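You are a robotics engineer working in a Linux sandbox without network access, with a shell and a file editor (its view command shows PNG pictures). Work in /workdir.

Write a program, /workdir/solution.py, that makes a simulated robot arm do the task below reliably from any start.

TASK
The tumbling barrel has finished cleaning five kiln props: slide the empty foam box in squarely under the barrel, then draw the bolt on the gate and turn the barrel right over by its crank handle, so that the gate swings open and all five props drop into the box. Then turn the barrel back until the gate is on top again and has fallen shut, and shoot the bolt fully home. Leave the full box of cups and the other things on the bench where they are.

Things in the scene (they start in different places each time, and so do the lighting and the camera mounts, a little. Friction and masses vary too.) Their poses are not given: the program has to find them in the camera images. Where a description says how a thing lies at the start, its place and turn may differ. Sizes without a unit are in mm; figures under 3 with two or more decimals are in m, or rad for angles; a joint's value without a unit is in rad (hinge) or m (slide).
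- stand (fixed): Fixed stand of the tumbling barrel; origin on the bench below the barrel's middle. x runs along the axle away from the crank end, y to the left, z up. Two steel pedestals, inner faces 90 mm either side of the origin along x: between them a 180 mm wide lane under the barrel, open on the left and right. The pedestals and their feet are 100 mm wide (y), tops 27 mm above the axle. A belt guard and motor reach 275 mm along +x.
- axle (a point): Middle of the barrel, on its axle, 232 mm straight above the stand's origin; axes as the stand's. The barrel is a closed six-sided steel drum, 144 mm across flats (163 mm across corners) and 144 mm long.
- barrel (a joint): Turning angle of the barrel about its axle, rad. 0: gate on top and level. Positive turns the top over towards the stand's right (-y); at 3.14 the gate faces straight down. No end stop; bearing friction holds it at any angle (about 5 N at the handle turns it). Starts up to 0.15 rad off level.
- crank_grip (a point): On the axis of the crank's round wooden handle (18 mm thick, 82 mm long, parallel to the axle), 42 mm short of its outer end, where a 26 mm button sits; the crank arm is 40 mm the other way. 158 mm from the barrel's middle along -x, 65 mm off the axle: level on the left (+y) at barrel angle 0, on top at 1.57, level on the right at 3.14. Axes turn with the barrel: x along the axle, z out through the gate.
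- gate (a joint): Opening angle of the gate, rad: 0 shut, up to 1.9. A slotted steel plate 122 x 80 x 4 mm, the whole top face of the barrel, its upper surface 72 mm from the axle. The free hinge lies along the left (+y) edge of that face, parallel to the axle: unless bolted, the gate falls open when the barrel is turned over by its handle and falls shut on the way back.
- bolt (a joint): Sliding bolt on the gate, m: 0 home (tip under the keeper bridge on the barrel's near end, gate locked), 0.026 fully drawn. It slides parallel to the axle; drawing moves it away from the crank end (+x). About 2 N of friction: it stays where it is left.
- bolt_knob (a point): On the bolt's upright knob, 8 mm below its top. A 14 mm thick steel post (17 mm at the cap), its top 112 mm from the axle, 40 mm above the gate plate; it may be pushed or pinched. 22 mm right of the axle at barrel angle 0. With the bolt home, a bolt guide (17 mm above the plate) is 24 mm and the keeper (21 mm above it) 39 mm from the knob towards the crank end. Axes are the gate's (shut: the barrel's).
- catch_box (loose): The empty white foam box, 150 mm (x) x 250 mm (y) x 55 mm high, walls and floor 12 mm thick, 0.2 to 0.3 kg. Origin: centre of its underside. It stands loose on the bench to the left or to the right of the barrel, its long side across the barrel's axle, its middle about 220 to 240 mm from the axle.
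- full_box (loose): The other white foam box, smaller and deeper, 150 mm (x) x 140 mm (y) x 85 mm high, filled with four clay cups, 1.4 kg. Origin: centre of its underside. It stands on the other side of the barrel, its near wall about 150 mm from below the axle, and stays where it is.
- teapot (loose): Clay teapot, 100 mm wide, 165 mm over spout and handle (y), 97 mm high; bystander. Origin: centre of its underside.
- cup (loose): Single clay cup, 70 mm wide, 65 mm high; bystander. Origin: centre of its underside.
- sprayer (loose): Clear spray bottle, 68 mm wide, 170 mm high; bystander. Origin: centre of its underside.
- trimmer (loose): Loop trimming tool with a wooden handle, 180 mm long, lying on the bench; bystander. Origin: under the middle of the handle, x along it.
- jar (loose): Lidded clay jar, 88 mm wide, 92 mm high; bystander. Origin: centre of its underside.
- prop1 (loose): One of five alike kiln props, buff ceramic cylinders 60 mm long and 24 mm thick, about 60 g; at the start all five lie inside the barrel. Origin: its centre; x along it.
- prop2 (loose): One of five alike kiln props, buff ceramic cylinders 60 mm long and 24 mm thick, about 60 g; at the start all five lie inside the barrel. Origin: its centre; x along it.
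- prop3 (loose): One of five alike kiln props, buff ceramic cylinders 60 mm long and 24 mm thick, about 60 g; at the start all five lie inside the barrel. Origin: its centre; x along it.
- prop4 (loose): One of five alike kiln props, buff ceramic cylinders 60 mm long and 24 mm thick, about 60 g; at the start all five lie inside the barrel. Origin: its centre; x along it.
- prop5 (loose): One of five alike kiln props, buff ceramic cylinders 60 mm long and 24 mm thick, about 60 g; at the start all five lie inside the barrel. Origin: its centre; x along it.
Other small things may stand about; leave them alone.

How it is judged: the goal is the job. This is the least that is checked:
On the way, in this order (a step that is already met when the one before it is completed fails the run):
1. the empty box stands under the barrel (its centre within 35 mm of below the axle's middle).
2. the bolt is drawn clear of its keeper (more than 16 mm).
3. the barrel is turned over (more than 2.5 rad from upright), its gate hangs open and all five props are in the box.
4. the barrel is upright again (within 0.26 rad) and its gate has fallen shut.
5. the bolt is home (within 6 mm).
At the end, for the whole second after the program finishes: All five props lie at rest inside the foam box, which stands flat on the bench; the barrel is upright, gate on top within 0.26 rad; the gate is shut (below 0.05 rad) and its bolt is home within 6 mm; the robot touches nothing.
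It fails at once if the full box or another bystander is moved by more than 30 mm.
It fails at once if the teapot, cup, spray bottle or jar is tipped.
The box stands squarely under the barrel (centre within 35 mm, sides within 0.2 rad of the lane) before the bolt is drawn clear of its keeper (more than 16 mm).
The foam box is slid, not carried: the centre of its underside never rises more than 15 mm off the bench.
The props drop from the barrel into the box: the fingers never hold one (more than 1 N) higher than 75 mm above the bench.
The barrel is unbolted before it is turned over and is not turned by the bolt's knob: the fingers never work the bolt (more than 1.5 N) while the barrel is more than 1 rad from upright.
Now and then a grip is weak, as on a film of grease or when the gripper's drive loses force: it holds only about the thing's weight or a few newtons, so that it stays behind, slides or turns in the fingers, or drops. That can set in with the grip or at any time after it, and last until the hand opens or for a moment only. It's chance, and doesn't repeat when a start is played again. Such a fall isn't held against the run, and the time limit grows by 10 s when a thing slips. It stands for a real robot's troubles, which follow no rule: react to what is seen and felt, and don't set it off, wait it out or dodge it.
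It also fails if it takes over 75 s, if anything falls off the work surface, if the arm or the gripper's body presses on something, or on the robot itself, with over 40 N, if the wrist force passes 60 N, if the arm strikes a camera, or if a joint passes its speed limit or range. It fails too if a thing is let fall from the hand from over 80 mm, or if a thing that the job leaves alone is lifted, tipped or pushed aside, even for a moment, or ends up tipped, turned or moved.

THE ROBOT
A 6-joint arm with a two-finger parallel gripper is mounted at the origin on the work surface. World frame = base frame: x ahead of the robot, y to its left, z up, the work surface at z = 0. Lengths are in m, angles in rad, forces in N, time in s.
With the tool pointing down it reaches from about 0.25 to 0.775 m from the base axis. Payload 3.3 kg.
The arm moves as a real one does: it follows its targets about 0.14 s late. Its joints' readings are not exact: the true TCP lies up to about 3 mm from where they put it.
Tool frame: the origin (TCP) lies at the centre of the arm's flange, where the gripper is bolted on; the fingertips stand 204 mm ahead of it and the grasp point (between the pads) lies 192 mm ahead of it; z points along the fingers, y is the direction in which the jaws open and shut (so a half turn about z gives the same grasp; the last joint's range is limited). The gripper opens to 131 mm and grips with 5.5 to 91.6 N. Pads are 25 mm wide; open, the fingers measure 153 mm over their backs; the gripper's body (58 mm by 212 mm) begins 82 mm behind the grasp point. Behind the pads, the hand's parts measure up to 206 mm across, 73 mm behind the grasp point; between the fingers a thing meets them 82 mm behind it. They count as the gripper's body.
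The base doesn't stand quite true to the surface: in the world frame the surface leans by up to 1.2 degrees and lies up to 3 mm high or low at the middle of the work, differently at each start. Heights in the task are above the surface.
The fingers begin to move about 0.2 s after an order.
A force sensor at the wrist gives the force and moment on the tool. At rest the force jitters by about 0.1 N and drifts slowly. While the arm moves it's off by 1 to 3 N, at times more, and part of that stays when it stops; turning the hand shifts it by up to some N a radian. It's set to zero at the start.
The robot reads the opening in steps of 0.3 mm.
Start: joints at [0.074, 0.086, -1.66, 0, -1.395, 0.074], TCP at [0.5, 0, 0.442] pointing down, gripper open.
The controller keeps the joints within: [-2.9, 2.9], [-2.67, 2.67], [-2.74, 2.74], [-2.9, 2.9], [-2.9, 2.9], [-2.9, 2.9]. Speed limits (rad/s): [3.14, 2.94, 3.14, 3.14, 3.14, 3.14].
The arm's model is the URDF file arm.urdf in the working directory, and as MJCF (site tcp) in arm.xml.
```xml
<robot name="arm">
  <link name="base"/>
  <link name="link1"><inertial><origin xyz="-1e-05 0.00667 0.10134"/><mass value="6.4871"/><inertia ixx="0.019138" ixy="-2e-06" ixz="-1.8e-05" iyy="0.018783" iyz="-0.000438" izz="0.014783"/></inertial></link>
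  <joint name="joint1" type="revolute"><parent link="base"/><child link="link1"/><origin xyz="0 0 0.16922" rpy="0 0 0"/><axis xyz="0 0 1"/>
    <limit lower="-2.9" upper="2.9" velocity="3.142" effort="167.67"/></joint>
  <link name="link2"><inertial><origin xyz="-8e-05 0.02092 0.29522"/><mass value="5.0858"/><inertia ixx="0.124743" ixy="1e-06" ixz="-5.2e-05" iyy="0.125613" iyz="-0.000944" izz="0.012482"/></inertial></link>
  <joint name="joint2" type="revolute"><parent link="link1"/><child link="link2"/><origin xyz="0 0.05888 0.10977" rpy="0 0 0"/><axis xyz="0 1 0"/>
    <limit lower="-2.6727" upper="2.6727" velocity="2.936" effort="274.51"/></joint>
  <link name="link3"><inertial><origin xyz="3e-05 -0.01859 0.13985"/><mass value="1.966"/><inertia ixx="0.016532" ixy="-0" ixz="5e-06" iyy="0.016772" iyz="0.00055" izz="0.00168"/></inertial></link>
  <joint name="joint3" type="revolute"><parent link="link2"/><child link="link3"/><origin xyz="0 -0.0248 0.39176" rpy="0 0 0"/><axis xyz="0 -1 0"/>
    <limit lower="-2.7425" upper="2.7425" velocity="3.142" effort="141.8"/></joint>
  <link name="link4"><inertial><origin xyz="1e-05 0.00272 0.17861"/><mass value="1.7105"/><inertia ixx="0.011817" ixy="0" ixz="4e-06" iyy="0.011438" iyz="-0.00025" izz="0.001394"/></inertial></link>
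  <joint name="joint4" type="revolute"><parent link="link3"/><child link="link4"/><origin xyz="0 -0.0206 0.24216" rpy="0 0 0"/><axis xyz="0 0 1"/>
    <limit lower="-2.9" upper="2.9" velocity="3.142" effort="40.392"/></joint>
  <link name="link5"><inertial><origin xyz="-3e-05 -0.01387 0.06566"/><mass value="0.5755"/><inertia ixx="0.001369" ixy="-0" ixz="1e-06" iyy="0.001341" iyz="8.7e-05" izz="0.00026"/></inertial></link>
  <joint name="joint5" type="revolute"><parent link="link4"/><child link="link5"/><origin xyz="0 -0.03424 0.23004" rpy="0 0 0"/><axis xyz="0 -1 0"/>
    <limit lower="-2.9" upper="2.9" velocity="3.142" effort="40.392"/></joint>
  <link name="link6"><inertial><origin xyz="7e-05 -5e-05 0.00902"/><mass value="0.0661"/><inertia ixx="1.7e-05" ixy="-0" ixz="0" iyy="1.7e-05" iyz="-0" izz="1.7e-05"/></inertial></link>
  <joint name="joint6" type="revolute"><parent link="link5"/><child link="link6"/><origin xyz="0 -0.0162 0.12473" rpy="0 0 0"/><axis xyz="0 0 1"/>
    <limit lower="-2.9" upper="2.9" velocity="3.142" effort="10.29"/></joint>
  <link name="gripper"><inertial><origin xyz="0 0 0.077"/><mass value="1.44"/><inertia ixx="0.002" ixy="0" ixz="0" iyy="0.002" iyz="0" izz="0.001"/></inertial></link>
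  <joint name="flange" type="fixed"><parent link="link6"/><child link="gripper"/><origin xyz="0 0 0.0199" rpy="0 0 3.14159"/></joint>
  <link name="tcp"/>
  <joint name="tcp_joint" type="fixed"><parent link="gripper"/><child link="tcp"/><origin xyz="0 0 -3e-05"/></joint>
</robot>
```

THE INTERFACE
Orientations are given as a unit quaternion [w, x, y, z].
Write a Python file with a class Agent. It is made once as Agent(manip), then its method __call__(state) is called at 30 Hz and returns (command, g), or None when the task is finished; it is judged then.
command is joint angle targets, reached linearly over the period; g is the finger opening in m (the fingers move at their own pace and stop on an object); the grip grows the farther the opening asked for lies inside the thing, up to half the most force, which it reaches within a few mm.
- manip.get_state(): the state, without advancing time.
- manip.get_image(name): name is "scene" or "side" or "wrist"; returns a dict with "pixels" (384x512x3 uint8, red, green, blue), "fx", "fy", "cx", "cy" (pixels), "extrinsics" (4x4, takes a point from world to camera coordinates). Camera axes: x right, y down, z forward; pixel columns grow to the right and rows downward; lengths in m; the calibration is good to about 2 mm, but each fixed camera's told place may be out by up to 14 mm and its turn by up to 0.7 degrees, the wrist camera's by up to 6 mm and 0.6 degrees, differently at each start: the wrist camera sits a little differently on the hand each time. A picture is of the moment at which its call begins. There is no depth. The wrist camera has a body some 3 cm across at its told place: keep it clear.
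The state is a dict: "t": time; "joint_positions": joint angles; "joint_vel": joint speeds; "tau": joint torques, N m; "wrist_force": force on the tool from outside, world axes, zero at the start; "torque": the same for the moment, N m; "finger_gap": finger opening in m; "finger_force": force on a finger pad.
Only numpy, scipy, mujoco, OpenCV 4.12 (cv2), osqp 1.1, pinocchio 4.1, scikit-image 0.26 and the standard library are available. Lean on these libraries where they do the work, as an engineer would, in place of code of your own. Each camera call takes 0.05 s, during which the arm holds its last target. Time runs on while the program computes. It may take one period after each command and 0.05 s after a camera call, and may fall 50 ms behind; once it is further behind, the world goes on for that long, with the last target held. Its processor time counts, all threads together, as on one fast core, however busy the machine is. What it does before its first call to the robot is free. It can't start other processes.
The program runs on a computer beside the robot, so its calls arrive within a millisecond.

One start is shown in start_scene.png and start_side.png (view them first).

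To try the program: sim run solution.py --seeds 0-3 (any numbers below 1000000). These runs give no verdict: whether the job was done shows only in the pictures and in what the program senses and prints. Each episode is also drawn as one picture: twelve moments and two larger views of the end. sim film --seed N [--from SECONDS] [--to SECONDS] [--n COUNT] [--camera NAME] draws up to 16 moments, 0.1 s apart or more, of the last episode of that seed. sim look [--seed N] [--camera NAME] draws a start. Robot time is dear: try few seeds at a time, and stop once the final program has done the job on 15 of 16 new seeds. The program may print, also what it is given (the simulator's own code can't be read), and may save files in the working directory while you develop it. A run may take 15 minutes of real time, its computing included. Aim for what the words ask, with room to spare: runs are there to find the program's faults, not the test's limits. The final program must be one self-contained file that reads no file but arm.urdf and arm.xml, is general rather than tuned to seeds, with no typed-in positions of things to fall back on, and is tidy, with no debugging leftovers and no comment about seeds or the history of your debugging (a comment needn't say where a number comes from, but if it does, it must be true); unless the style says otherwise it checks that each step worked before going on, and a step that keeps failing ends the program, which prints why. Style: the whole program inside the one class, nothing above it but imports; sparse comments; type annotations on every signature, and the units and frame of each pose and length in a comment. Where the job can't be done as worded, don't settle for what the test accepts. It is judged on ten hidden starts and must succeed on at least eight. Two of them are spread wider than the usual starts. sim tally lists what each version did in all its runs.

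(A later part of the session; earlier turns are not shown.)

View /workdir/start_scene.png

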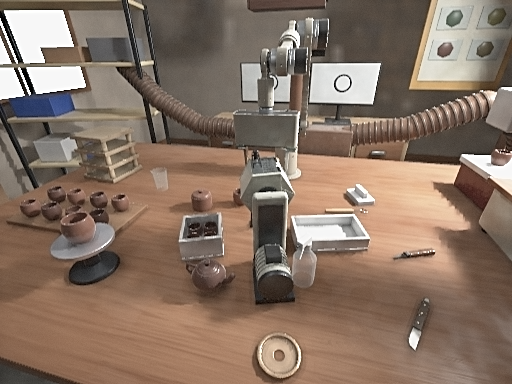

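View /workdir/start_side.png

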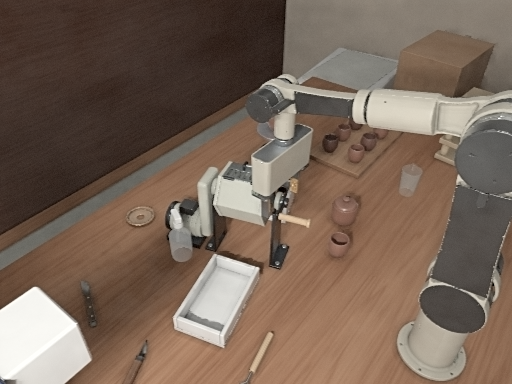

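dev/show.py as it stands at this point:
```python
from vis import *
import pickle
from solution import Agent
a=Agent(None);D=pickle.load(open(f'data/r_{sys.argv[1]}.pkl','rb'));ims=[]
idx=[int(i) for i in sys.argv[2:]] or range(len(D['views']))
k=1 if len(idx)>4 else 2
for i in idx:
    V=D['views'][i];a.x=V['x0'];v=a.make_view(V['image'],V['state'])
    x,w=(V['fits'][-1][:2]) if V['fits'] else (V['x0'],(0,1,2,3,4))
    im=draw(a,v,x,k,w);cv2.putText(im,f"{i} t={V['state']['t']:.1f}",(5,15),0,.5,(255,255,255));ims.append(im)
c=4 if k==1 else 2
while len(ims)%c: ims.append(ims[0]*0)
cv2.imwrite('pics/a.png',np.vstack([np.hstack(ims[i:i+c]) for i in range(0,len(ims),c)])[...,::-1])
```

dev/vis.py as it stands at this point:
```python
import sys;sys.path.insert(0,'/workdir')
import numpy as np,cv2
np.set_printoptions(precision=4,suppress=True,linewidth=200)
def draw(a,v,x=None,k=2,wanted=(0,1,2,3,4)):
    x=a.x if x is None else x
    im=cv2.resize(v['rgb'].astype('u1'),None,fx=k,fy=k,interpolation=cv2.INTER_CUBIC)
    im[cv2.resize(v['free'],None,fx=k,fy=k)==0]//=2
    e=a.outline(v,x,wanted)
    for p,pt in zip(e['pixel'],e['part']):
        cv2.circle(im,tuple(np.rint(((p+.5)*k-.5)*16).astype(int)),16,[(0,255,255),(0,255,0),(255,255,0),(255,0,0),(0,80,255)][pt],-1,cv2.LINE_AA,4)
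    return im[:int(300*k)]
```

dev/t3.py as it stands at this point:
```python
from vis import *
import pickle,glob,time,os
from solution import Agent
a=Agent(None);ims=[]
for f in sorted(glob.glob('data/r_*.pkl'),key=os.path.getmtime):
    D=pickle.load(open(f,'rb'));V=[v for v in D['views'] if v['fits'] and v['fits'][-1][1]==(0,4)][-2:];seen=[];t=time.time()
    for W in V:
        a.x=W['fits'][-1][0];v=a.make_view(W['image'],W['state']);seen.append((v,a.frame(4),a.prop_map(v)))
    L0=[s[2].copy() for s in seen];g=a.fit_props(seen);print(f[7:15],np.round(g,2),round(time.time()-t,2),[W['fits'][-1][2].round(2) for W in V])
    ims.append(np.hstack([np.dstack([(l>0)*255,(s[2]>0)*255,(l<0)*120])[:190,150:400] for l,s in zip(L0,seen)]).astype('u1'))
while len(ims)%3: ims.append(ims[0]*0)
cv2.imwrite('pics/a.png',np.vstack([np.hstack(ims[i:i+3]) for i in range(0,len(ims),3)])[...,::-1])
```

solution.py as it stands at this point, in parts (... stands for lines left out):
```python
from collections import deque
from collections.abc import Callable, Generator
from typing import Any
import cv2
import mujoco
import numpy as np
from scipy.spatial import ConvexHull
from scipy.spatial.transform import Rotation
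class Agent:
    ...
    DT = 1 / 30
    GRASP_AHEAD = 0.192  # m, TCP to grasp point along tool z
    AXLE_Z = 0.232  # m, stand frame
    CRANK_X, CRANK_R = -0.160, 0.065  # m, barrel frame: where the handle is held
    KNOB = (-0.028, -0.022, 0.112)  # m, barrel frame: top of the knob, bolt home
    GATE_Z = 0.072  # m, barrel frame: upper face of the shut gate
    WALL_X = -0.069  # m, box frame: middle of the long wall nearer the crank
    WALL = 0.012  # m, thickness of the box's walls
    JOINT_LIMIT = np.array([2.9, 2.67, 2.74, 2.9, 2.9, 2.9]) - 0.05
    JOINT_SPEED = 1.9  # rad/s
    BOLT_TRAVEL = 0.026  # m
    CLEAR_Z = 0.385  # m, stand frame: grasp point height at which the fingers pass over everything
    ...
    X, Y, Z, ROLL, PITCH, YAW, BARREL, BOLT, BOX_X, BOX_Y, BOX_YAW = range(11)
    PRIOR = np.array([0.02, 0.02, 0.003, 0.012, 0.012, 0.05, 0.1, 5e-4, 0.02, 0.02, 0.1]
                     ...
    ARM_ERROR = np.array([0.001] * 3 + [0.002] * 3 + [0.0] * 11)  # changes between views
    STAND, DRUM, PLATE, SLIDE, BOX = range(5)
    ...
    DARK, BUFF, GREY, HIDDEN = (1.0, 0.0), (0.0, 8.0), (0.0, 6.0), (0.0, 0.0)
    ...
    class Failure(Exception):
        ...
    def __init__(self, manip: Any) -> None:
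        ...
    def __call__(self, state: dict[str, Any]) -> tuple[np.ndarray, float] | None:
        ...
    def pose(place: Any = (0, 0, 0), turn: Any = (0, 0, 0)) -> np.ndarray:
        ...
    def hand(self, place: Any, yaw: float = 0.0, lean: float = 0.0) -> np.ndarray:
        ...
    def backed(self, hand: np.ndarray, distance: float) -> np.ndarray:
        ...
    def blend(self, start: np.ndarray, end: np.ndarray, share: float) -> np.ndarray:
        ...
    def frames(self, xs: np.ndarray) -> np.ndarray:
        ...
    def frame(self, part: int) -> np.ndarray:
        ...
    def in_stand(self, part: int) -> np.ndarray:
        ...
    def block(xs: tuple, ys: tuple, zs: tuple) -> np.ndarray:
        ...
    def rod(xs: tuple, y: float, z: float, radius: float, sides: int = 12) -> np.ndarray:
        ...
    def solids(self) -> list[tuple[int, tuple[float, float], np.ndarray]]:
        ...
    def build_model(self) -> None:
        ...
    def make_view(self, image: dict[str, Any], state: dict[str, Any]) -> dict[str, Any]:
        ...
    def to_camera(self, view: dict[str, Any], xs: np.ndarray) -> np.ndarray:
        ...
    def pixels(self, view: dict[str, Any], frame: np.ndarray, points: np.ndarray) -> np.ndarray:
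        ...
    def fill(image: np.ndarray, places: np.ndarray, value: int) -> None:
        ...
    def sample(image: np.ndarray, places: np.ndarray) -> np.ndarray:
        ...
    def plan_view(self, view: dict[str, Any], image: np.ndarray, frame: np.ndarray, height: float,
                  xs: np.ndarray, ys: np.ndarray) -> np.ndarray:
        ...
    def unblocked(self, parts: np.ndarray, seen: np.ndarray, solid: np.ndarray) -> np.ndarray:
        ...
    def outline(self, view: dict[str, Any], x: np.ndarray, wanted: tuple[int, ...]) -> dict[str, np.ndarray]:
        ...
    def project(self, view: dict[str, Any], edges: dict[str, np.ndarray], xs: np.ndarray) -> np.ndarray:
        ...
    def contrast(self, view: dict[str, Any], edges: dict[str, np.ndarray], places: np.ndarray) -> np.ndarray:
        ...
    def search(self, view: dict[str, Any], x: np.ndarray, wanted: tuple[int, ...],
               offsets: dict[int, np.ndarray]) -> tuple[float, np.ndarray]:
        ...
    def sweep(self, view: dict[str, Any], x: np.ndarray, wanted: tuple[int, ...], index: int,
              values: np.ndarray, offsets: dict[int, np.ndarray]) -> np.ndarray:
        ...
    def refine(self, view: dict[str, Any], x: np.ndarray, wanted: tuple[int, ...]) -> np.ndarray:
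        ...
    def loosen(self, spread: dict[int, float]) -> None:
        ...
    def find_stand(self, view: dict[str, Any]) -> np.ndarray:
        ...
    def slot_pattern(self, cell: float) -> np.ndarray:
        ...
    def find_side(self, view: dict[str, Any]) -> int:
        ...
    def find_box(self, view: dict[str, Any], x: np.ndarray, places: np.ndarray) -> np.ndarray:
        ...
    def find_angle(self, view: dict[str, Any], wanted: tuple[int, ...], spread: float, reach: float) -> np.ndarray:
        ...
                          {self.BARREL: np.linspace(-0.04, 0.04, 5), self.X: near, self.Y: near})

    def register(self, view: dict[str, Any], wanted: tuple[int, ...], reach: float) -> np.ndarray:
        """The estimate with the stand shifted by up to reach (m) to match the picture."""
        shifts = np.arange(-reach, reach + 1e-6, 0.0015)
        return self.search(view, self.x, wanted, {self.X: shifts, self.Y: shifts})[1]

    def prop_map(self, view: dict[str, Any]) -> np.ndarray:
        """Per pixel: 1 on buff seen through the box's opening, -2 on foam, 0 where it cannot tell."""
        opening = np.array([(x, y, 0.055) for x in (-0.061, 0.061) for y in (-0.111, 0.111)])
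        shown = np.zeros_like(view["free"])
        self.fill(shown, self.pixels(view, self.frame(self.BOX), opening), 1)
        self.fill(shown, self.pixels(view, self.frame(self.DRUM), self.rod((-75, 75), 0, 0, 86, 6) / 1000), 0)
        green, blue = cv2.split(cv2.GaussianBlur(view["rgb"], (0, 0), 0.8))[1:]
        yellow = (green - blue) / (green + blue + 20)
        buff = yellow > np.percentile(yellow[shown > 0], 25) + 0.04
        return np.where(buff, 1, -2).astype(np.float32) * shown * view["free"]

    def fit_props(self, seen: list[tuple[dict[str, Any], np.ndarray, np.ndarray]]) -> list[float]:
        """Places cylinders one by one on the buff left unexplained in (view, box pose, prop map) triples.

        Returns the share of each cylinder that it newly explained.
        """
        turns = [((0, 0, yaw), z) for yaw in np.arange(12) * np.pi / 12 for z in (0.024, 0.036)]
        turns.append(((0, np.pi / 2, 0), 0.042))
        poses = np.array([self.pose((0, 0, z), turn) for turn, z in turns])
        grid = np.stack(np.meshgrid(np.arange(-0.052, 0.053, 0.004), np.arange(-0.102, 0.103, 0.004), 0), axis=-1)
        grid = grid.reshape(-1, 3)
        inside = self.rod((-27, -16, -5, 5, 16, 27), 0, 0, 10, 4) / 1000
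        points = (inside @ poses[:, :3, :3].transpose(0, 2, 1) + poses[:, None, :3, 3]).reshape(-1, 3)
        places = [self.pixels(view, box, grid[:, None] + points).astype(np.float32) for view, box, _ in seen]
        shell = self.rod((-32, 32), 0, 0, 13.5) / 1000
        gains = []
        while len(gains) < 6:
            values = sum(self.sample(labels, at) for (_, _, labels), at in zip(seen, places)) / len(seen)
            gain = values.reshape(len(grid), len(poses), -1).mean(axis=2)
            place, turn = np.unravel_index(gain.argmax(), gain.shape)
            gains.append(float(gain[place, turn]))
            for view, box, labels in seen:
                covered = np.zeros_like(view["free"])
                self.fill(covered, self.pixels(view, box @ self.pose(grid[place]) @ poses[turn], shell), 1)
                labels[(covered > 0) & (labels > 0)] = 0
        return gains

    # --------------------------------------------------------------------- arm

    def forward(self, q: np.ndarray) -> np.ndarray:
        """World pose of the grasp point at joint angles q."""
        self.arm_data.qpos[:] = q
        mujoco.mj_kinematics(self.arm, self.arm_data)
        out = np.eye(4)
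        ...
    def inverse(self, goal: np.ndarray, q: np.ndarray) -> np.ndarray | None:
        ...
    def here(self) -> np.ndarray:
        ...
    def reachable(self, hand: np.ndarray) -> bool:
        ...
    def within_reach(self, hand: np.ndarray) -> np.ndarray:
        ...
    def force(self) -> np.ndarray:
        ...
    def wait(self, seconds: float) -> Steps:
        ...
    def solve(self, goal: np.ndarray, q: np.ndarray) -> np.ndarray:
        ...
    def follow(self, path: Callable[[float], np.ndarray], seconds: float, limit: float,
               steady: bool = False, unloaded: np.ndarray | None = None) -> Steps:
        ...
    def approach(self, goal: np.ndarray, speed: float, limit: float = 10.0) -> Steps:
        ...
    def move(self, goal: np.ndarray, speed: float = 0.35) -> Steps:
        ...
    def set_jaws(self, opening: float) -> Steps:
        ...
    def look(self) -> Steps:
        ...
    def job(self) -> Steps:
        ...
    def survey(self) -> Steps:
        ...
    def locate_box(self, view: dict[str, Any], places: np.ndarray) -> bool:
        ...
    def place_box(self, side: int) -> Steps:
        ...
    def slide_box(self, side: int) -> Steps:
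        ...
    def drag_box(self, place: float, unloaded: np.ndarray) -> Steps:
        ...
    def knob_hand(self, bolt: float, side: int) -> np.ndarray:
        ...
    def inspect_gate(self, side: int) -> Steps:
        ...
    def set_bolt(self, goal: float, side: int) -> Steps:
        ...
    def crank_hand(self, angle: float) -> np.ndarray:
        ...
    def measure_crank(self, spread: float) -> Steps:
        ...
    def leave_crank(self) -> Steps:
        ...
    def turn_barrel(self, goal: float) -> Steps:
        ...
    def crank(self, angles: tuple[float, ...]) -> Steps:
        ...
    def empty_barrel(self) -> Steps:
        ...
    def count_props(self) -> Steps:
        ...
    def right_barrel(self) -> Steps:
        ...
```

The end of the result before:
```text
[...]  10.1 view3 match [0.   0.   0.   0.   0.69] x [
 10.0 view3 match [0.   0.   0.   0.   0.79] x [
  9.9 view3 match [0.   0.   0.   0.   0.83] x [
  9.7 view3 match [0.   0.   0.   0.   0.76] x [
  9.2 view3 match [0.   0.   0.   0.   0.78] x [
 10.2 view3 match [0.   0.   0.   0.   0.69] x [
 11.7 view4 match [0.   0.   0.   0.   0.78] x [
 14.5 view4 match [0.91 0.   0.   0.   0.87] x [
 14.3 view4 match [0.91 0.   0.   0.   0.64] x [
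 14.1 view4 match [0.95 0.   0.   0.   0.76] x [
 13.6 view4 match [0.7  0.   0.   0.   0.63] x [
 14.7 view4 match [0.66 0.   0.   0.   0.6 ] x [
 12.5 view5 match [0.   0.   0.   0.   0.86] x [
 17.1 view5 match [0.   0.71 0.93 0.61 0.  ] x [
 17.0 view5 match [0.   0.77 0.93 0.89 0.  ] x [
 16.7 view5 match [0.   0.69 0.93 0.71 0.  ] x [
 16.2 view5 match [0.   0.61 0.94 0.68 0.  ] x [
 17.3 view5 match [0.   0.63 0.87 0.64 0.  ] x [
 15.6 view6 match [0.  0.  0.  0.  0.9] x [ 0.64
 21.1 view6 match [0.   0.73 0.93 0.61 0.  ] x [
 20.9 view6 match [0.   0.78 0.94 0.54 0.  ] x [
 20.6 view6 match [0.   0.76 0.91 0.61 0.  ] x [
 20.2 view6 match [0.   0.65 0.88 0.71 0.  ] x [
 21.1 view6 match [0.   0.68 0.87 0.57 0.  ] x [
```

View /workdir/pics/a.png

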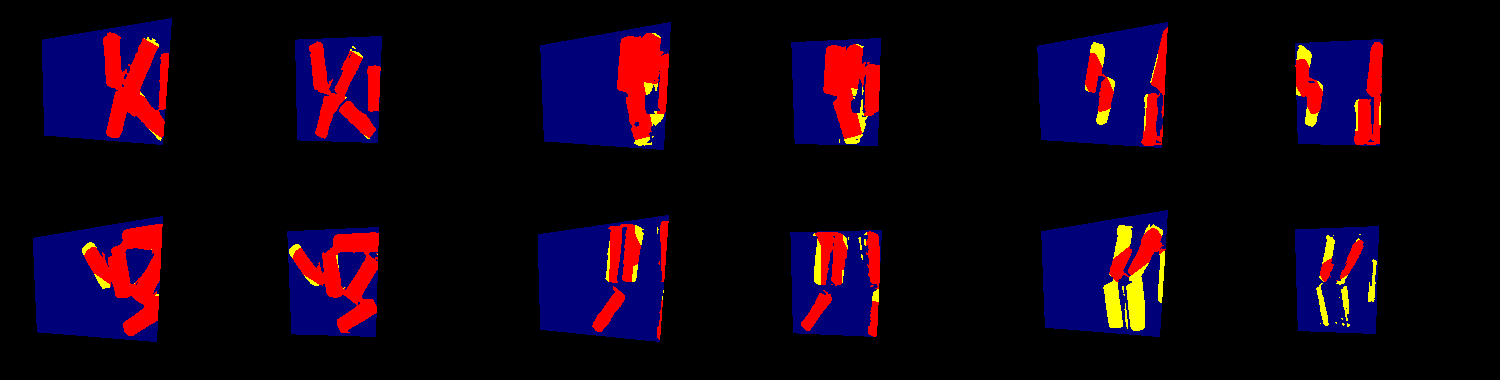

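```bash
cd /workdir; for f in data/r_*.txt; do grep match $f | sed -n '2p;4p;5p;$p' | sed 's/match \[[^]]*\]//'; echo; done; python dev/show.py 42748a51 2 3 4 6; cp pics/a.png pics/b.png
python - <<'E'
s=open('/workdir/solution.py').read()
a=s.index("    def prop_map(");b=s.index("    # --------------------------------------------------------------------- arm")
s=s[:a]+'''    def prop_map(self, view: dict[str, Any]) -> np.ndarray:
        """Per pixel: 1 on buff seen through the box's opening, -1 on foam, 0 where it cannot tell."""
        opening = np.array([(x, y, 0.055) for x in (-0.062, 0.062) for y in (-0.112, 0.112)])
        shown = np.zeros_like(view["free"])
        self.fill(shown, self.pixels(view, self.frame(self.BOX), opening), 1)
        self.fill(shown, self.pixels(view, self.frame(self.DRUM), self.rod((-75, 75), 0, 0, 86, 6) / 1000), 0)
        green, blue = cv2.split(cv2.GaussianBlur(view["rgb"], (0, 0), 0.8))[1:]
        yellow = (green - blue) / (green + blue + 20)
        foam, buff = np.percentile(yellow[shown > 0], (25, 92))
        return np.where(yellow > foam + max((buff - foam) / 2, 0.018), 1, -1).astype(np.float32) * shown

    def count_in_view(self, view: dict[str, Any]) -> int:
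        """Counts props by laying cylinders in the box, one by one, over the buff still unexplained."""
        poses = np.array([self.pose((0, 0, 0.026), (0, 0, yaw)) for yaw in np.arange(18) * np.pi / 18]
                         + [self.pose((0, 0, 0.042), (0, np.pi / 2, 0))])
        grid = np.stack(np.meshgrid(np.arange(-0.054, 0.055, 0.003), np.arange(-0.105, 0.106, 0.003), 0),
                        axis=-1).reshape(-1, 3)
        inside = self.rod((-28, -17, -6, 6, 17, 28), 0, 0, 11, 5) / 1000
        points = (inside @ poses[:, :3, :3].transpose(0, 2, 1) + poses[:, None, :3, 3]).reshape(-1, 3)
        box, labels = self.frame(self.BOX), self.prop_map(view)
        places = self.pixels(view, box, grid[:, None] + points).astype(np.float32)
        shell = self.rod((-31, 31), 0, 0, 13) / 1000
        self.gains=[]
        for count in range(7):
            gain = self.sample(labels, places).reshape(len(grid), len(poses), -1).mean(axis=2)
            self.gains.append(gain.max())
            place, turn = np.unravel_index(gain.argmax(), gain.shape)
            covered = np.zeros_like(view["free"])
            self.fill(covered, self.pixels(view, box @ self.pose(grid[place]) @ poses[turn], shell), 1)
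            labels[(covered > 0) & (labels > 0)] = 0
        self.labels=labels
        return self.gains

'''+s[b:]
open('/workdir/solution.py','w').write(s)
E
cat > dev/t3.py <<'E'
from vis import *
import pickle,glob,time,os
from solution import Agent
a=Agent(None);ims=[]
for f in sorted(glob.glob('data/r_*.pkl'),key=os.path.getmtime):
    D=pickle.load(open(f,'rb'));V=[v for v in D['views'] if v['fits'] and v['fits'][-1][1]==(0,4)][-2:];t=time.time();G=[]
    for W in V:
        a.x=W['fits'][-1][0];v=a.make_view(W['image'],W['state']);l=a.prop_map(v);G.append(np.round(a.count_in_view(v),2))
        ims.append(np.dstack([(l>0)*255,(a.labels>0)*255,(l<0)*120])[:190,150:400].astype('u1'))
    print(f[7:15],*G,round(time.time()-t,2))
while len(ims)%6: ims.append(ims[0]*0)
cv2.imwrite('pics/a.png',np.vstack([np.hstack(ims[i:i+6]) for i in range(0,len(ims),6)])[...,::-1])
E
python dev/t3.py
```

View /workdir/pics/a.png

View /workdir/pics/b.png

```text
  3.8 view1  x [ 0.6447 -0.0623  0.0003 -0.0027  0.0091  0.1421  0.1031  0.0001 -0.     -0.     -0.    ] cam [ 2.3892  0.1466 -0.7137  2.2796  2.379   0.2521]
  6.5 view2  x [ 0.6442 -0.0631  0.0003 -0.0093  0.0102  0.1583  0.1061  0.0001  0.005   0.2381  0.0867] cam [ 2.5597 -0.0594  0.3926  4.6202  0.0628 15.7079]
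 10.1 view3  x [ 0.6443 -0.0632  0.0001 -0.0108  0.0099  0.1582  0.1065  0.0001  0.0092  0.2081  0.0174] cam [ 2.5788 -0.1277  0.4842  4.4967  0.0127 15.6383]
 51.7 view14  x [ 0.6449 -0.0633 -0.0011 -0.0087  0.0084  0.1551  0.025   0.0001  0.0017 -0.0014  0.0002] cam [ 2.8197  0.9336 -2.1327  4.5859  0.4231 13.1662]

  3.9 view1  x [ 0.6552  0.0523  0.0002 -0.008  -0.0028  0.4016 -0.088   0.     -0.     -0.     -0.    ] cam [-1.379   0.9353 -0.6471 -2.7783  1.4319  1.612 ]
  6.6 view2  x [ 0.6531  0.0545  0.0015 -0.0081 -0.0024  0.4272 -0.0885  0.     -0.0062  0.2385  0.0349] cam [-0.1458  0.8641 -0.1539 -2.277  -2.3975 26.1776]
 10.0 view3  x [ 0.6532  0.0545  0.0013 -0.0089 -0.003   0.4272 -0.0883  0.      0.0013  0.2088  0.0188] cam [-0.1289  0.8084 -0.0865 -2.3804 -2.443  26.1809]
 47.0 view11  x [ 0.6534  0.0549 -0.0012 -0.0031  0.0011  0.4188  0.0096  0.      0.0013 -0.0066 -0.0057] cam [-1.1496  1.5452 -1.7854 -2.3058  0.3991 21.1179]

  3.6 view1  x [ 0.6396 -0.0657 -0.0014  0.0166 -0.0039 -0.0465  0.1454  0.0002 -0.     -0.     -0.    ] cam [ 1.8584 -3.161   0.9262  1.0292  0.6783 -0.4406]
  6.3 view2  x [ 0.6388 -0.0651 -0.0018  0.0119 -0.0011 -0.0256  0.1477  0.0002 -0.0111  0.2284 -0.089 ] cam [ 1.8941 -3.6074  1.3273  2.7403 -1.7754 19.3598]
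  9.9 view3  x [ 0.6389 -0.0653 -0.0021  0.0099 -0.0012 -0.0256  0.1481  0.0002  0.0019  0.1981  0.0147] cam [ 1.9577 -3.7167  1.4708  2.5373 -1.9381 19.3126]
 45.8 view11  x [ 0.6399 -0.0647 -0.001   0.0162 -0.0039 -0.0308  0.0268  0.0004 -0.0002 -0.0052  0.0082] cam [ 2.6368 -3.934   0.5497  1.7934 -2.6928 18.9944]

  3.6 view1  x [ 0.6583  0.045  -0.001  -0.0068  0.0079 -0.008  -0.0348  0.      0.      0.      0.    ] cam [ 0.9923 -1.6734  0.4938 -2.6976 -1.7389 -1.3157]
  6.2 view2  x [ 0.6585  0.0451 -0.0041 -0.004   0.0076  0.0004 -0.0355  0.      0.003  -0.2225  0.0642] cam [ 1.0912 -1.812  -1.0861 -3.3733 -2.5568  6.6164]
  9.7 view3  x [ 0.6585  0.045  -0.0032 -0.0042  0.0074  0.0003 -0.0356  0.     -0.0002 -0.1941  0.0101] cam [ 1.0681 -1.8242 -1.0751 -3.4433 -2.4797  6.431 ]
 45.2 view11  x [ 0.6587  0.0466  0.001  -0.0047  0.0063  0.0035  0.0282  0.0004  0.0006 -0.0088  0.0051] cam [ 2.142  -1.9859  2.6188 -3.8831 -5.0561  9.1056]

  3.3 view1  x [ 0.5962  0.066   0.0026 -0.0024  0.0038  0.2755  0.0144  0.0002  0.      0.      0.    ] cam [ 1.2078 -0.0937 -5.1007 -5.2638  1.0556 -0.4205]
  5.9 view2  x [ 0.5961  0.0671 -0.0002  0.0028  0.0047  0.2788  0.0116  0.0002  0.0067 -0.2195  0.013 ] cam [ 1.5095  0.2158 -6.0471 -4.7234  0.3575  3.0388]
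  9.2 view3  x [ 0.5961  0.0673 -0.0001  0.0055  0.005   0.2787  0.0107  0.0002  0.0008 -0.1939 -0.0007] cam [ 1.456   0.0941 -5.9382 -4.9976  0.4856  2.9221]
 45.1 view11  x [ 0.5946  0.0687  0.0021  0.0084  0.009   0.2858  0.0199  0.0002  0.0008 -0.0061  0.0016] cam [ 2.9665  1.1095 -4.7672 -4.1268 -3.3941  8.4907]

  3.9 view1  x [ 0.5679  0.0049  0.0012  0.0032 -0.004  -0.3425 -0.0642  0.0002 -0.     -0.     -0.    ] cam [-0.3362  0.7148 -2.0562 -3.3672 -1.2867 -0.8029]
  6.6 view2  x [ 0.5692  0.0047 -0.0057  0.0067 -0.0061 -0.3293 -0.0656  0.0002 -0.0044 -0.2271  0.0951] cam [ 0.7598  1.1311 -5.2906 -4.3485 -3.0217 11.7968]
 10.2 view3  x [ 0.5693  0.0049 -0.0056  0.0093 -0.0071 -0.3292 -0.0664  0.0002  0.0016 -0.1961  0.0111] cam [ 0.7465  1.0206 -5.16   -4.5571 -3.0003 11.8111]
 46.2 view11  x [ 0.5692  0.0078 -0.0004  0.0151 -0.0075 -0.3302  0.0002  0.0003 -0.0019 -0.0053  0.0027] cam [ 0.4716  0.4093 -3.6323 -5.185  -3.6511 10.9073]

8cc333fc [1.   0.83 0.78 0.48 0.4  0.25 0.13] [1.   0.84 0.8  0.68 0.42 0.25 0.24] 0.8
cff5f405 [1.   0.96 0.83 0.41 0.31 0.15 0.13] [1.   1.   1.   0.99 0.77 0.54 0.34] 0.66
cb8bfa14 [1.   0.95 0.61 0.52 0.1  0.07 0.05] [1.   0.97 0.96 0.74 0.56 0.43 0.28] 0.63
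fe0c5f92 [1.   0.94 0.74 0.42 0.25 0.23 0.2 ] [1.   0.98 0.92 0.79 0.62 0.43 0.35] 0.71
45620c62 [1.   0.72 0.64 0.49 0.4  0.04 0.03] [1.   0.99 0.83 0.6  0.59 0.3  0.2 ] 0.68
42748a51 [1.   1.   0.91 0.47 0.42 0.36 0.29] [1.   0.92 0.75 0.75 0.57 0.32 0.18] 0.59
```

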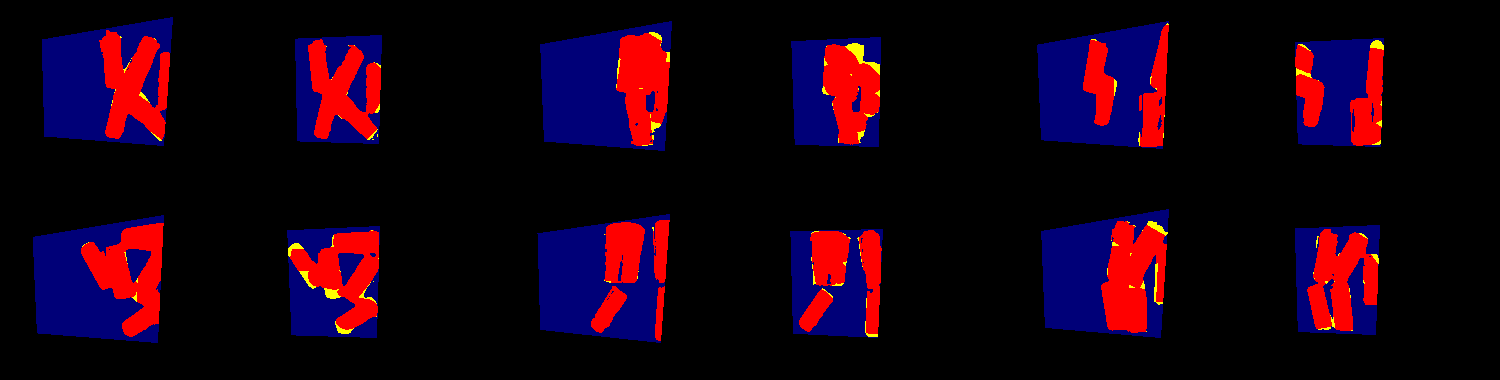

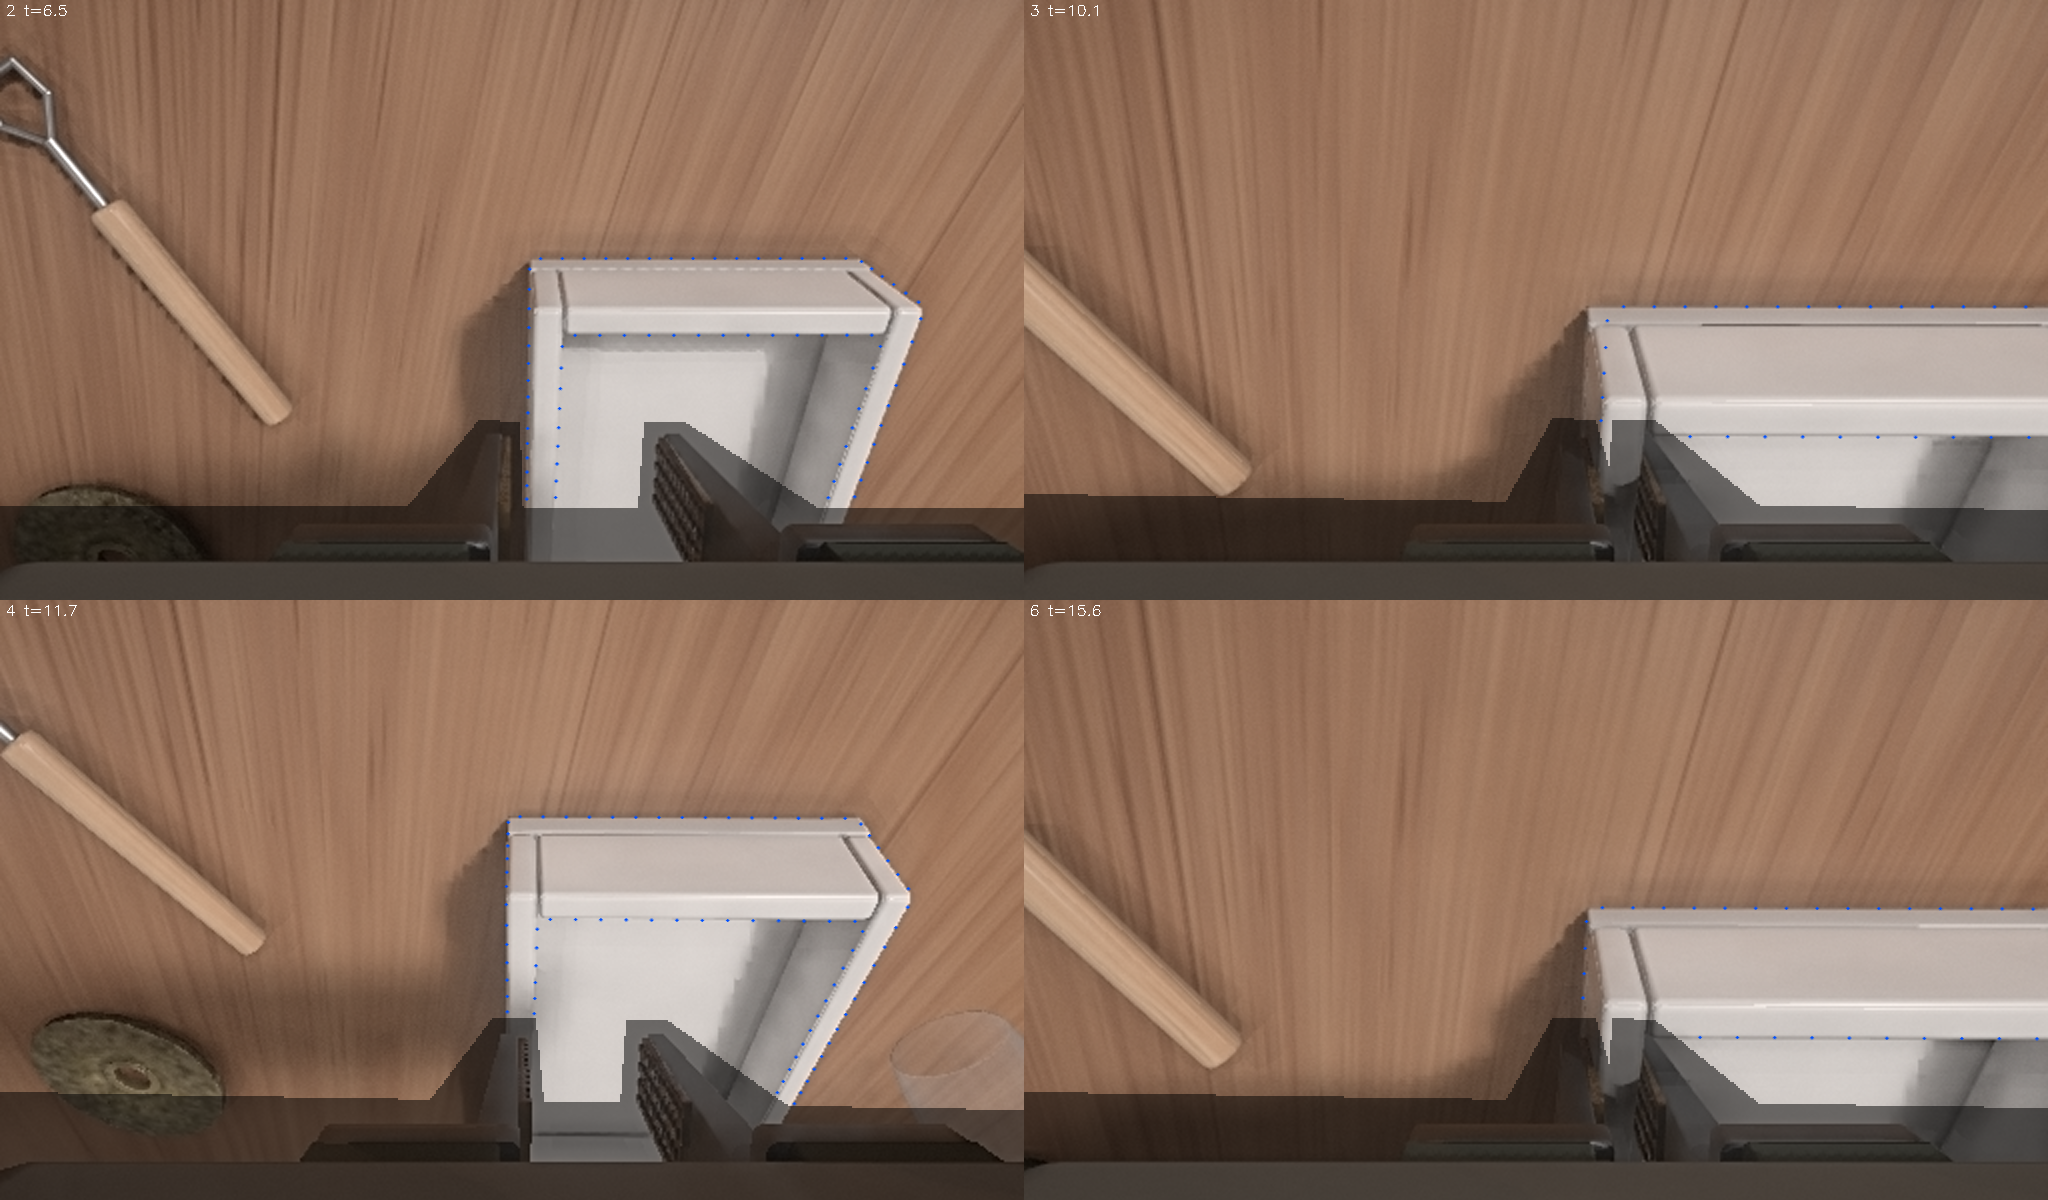

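```bash
cd /workdir; cat > dev/t4.py <<'E'
from vis import *
import pickle,glob,os
from solution import Agent
from scipy.optimize import least_squares
from scipy.spatial.transform import Rotation as Rot
a=Agent(None)
for f in sorted(glob.glob('data/r_*.pkl')):
    D=pickle.load(open(f,'rb'));obs=[]
    V=D['views'][0];g=V['image']['pixels'].astype('f4');T=a.forward(V['state']['joint_positions']);M=np.linalg.inv(T)@np.linalg.inv(V['image']['extrinsics'])
    P=sum(np.abs(np.diff(W['image']['pixels'].astype('f4'),axis=0)).sum(2) for W in D['views'])
    cols=np.arange(60,450,10);rows=[250+P[250:320,c-5:c+5].sum(1).argmax() for c in cols]
    print(f[7:15],'edge slope mrad',np.polyfit(cols,rows,1)*[1e3,1],'told',M[:3,3]*1e3,Rot.from_matrix(M[:3,:3]).as_euler('ZYX'))
    for i,V in enumerate(D['views']):
        x=V['fits'][-1][0].copy();w=tuple(sorted(set(sum((F[1] for F in V['fits']),()))))
        if i<3 and i==0: w=(0,1,2,3,4);x[8:11]=D['views'][1]['fits'][-1][0][8:11]
        a.x=x;a.cov=np.diag([.004]*3+[.01]*3+[.01,.001,.003,.003,.01]+[1e-6]*6)**2;v=a.make_view(V['image'],V['state']);a.refine(v,x,w);a.refine(v,a.x,w)
        e=a.outline(v,a.x,w);sh=np.arange(-2,2.1,.25);p=a.contrast(v,e,e['pixel']+sh[:,None,None]*e['normal']);b=p.argmax(0);ok=(p.max(0)>.05)&(abs(sh[b])<1.6)
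        e={k:u[ok] for k,u in e.items()};obs.append((v,e,e['pixel']+sh[b[ok]][:,None]*e['normal'],a.x.copy(),V['state']['joint_positions']))
    if len(obs)!=12: continue
    x0=obs[-1][3]
    for name,sj,si in(('plain',1e-6,1e-6),('joints',.004,1e-6),('intr',1e-6,1),('both',.004,1)):
        def res(z):
            r=[];
            for i,(v,e,t,x,q) in enumerate(obs):
                y=x.copy();y[:6]=z[:6];y[-6:]=z[6:12];y[6]=z[22+(i>7)];y[8:11]=z[24:27] if i<3 else z[27:30] if i==3 else z[30:33] if i<8 else z[33:36]
                w=dict(v);w['extrinsics']=v['extrinsics']@a.forward(q)@np.linalg.inv(a.forward(q+z[12:18]))
                u=(a.project(w,e,y[None])[0]-v['centre'])/v['focal'];u=u*(1+z[18]+z[19]*(u**2).sum(1,keepdims=True))*v['focal']+v['centre']+z[20:22]
                r.append(((u-t)*e['normal']).sum(1))
            return np.concatenate(r+[z[12:18]/sj,z[18:22]/(si*np.array([.02,.1,3,3])),z[6:12]/.006,[z[2]/.003]])
        z=np.r_[x0[:6],x0[-6:],np.zeros(10),obs[5][3][6],x0[6],obs[1][3][8:11],obs[3][3][8:11],obs[4][3][8:11],x0[8:11]]
        R=least_squares(res,z,x_scale='jac',max_nfev=8);z=R.x
        print('  ',name,'rms %.2f'%np.sqrt(np.mean(R.fun**2)),z[:6],'cam',(z[6:12]*1e3).round(1),'dq',(z[12:18]*1e3).round(1),z[18:22])
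E
python dev/t4.py
```

```text
42748a51 edge slope mrad [-10.9312 281.9636] told [  73.2889  -19.2416 -172.0809] [ 1.5701  0.0006 -0.2451]
45620c62 edge slope mrad [ -4.2915 281.8677] told [  73.292   -19.2375 -172.0813] [ 1.5701  0.0006 -0.2451]
   plain rms 0.64 [ 0.6528  0.0548 -0.0009 -0.0049  0.0024  0.4206] cam [-1.2  2.2 -1.3  0.4  0.3 22. ] dq [-0.  0. -0. -0. -0. -0.] [0. 0. 0. 0.]
   joints rms 0.59 [ 0.6518  0.054   0.0024 -0.004  -0.0001  0.4189] cam [-1.5  1.  -0.2 -2.7  1.6 14.6] dq [-0.  -5.1 -2.3 -1.8 -2.4 -6.1] [ 0.  0.  0. -0.]
   intr rms 0.63 [ 0.6528  0.0548 -0.001  -0.005   0.0025  0.4205] cam [-1.4  2.   0.4 -2.1 -3.  21.5] dq [-0.  0. -0. -0. -0. -0.] [ 0.0061  0.0014  1.369  -0.5577]
   both rms 0.59 [ 0.6518  0.054   0.0022 -0.0041  0.0001  0.4191] cam [-1.7  1.1 -0.1 -4.6 -0.5 14.4] dq [-0.  -4.9 -2.2 -1.6 -2.3 -6.2] [ 0.0004  0.0045  0.8456 -0.6712]
8cc333fc edge slope mrad [  4.4332 257.9943] told [  73.2892  -19.2445 -172.0871] [ 1.5701  0.0005 -0.2451]
   plain rms 0.65 [ 0.6392 -0.0656 -0.0021  0.0125 -0.0011 -0.0278] cam [ 2.9 -3.2  0.4  3.9 -3.3 18.8] dq [-0. -0. -0. -0. -0. -0.] [ 0. -0.  0. -0.]
   joints rms 0.62 [ 0.6401 -0.0657  0.0037  0.0129 -0.0095 -0.0268] cam [ 2.6 -4.3 -0.3  0.3 -2.3 13.5] dq [ 0.  -9.1  1.1 -0.7 -4.  -6.2] [ 0. -0.  0. -0.]
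   intr rms 0.65 [ 0.6393 -0.0656 -0.002   0.0123 -0.0015 -0.0276] cam [ 2.9 -3.6  2.2 -0.5 -3.9 18.8] dq [ 0. -0. -0. -0. -0. -0.] [ 0.0079 -0.0069  0.1402 -1.0716]
   both rms 0.62 [ 0.6399 -0.0657  0.0034  0.013  -0.0089 -0.0267] cam [ 2.5 -4.4  0.2 -3.  -2.9 13.4] dq [-0.  -8.5  0.7 -0.8 -3.6 -6.2] [ 0.0026 -0.0051  0.2253 -1.0221]
cb8bfa14 edge slope mrad [ -1.2753 261.7547] told [  73.2918  -19.2409 -172.0829] [ 1.5701  0.0006 -0.2451]
   plain rms 0.67 [ 0.6574  0.0473  0.001  -0.0022  0.0095  0.0062] cam [ 2.3 -2.1  3.  -2.3 -6.6 10.9] dq [ 0.  0. -0. -0. -0. -0.] [-0.  0. -0.  0.]
   joints rms 0.62 [ 0.6542  0.0462  0.0018 -0.0031  0.0125  0.0048] cam [ 1.2 -3.6  5.9 -4.6 -3.3  6.9] dq [ 0.  -1.2 -6.2 -1.1 -0.5 -3.4] [-0. -0. -0. -0.]
   intr rms 0.67 [ 0.6574  0.0474  0.001  -0.0017  0.0097  0.0063] cam [ 2.3 -2.   2.1 -1.4 -6.  11. ] dq [ 0.  0. -0. -0. -0. -0.] [-0.0039  0.0045 -0.2111  0.1406]
   both rms 0.62 [ 0.6543  0.0464  0.0033 -0.003   0.0103  0.005 ] cam [ 1.  -3.4  4.  -4.2 -1.1  7.2] dq [-0.  -4.2 -7.  -0.9 -0.8 -3.3] [-0.006   0.0005 -0.5863 -0.0871]
cff5f405 edge slope mrad [-26.0931 283.8053] told [  73.2906  -19.2412 -172.0835] [ 1.5701  0.0006 -0.2451]
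   plain rms 0.73 [0.5934 0.0688 0.0019 0.0075 0.0124 0.2903] cam [ 4.4  1.6 -4.7 -1.9 -8.8 13.1] dq [ 0.  0. -0. -0. -0. -0.] [ 0.  0. -0.  0.]
   joints rms 0.68 [0.5905 0.0668 0.005  0.0051 0.0105 0.2885] cam [ 3.2 -0.1 -1.6 -4.  -5.   8.3] dq [  0.   -8.1 -11.   -2.4   1.5  -4.2] [-0.  0. -0.  0.]
   intr rms 0.73 [0.5934 0.0689 0.0019 0.0079 0.0126 0.2907] cam [ 4.6  1.6 -4.5 -2.1 -8.8 13.3] dq [ 0.  0. -0. -0. -0. -0.] [-0.0005  0.0084 -0.1588  0.0209]
   both rms 0.68 [0.5903 0.0669 0.0051 0.0055 0.0107 0.289 ] cam [ 3.2 -0.1 -1.9 -4.6 -4.4  8.6] dq [ -0.   -8.2 -11.1  -2.3   1.4  -4.3] [-0.0026  0.0078 -0.2828 -0.2125]
fe0c5f92 edge slope mrad [-24.5142 279.7439] told [  73.2909  -19.2414 -172.0838] [ 1.5701  0.0006 -0.2451]
   plain rms 0.75 [ 0.569   0.0084  0.0001  0.0169 -0.0087 -0.331 ] cam [-0.6 -0.3 -2.5 -6.6 -1.1 10. ] dq [ 0.  0. -0. -0. -0. -0.] [-0. -0. -0. -0.]
   joints rms 0.72 [ 0.567   0.008   0.0022  0.0156 -0.0089 -0.3321] cam [-0.7 -1.3 -1.  -7.9 -0.2  6.1] dq [ 0.  -6.8 -7.   0.   0.9 -2.7] [-0. -0. -0. -0.]
   intr rms 0.74 [ 0.5691  0.0084  0.0001  0.0169 -0.0091 -0.3312] cam [-0.6  0.  -4.1 -9.7  0.   9.9] dq [ 0.  0. -0. -0. -0. -0.] [-0.0056  0.0028 -0.352  -1.2821]
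   both rms 0.70 [ 0.5673  0.0075  0.0033  0.0143 -0.0114 -0.3329] cam [ -0.5  -0.8  -3.2 -12.4   4.3   5.9] dq [ -0.  -11.4  -9.6  -0.3   2.   -2.1] [-0.0052 -0.005  -1.6839 -1.8323]
```

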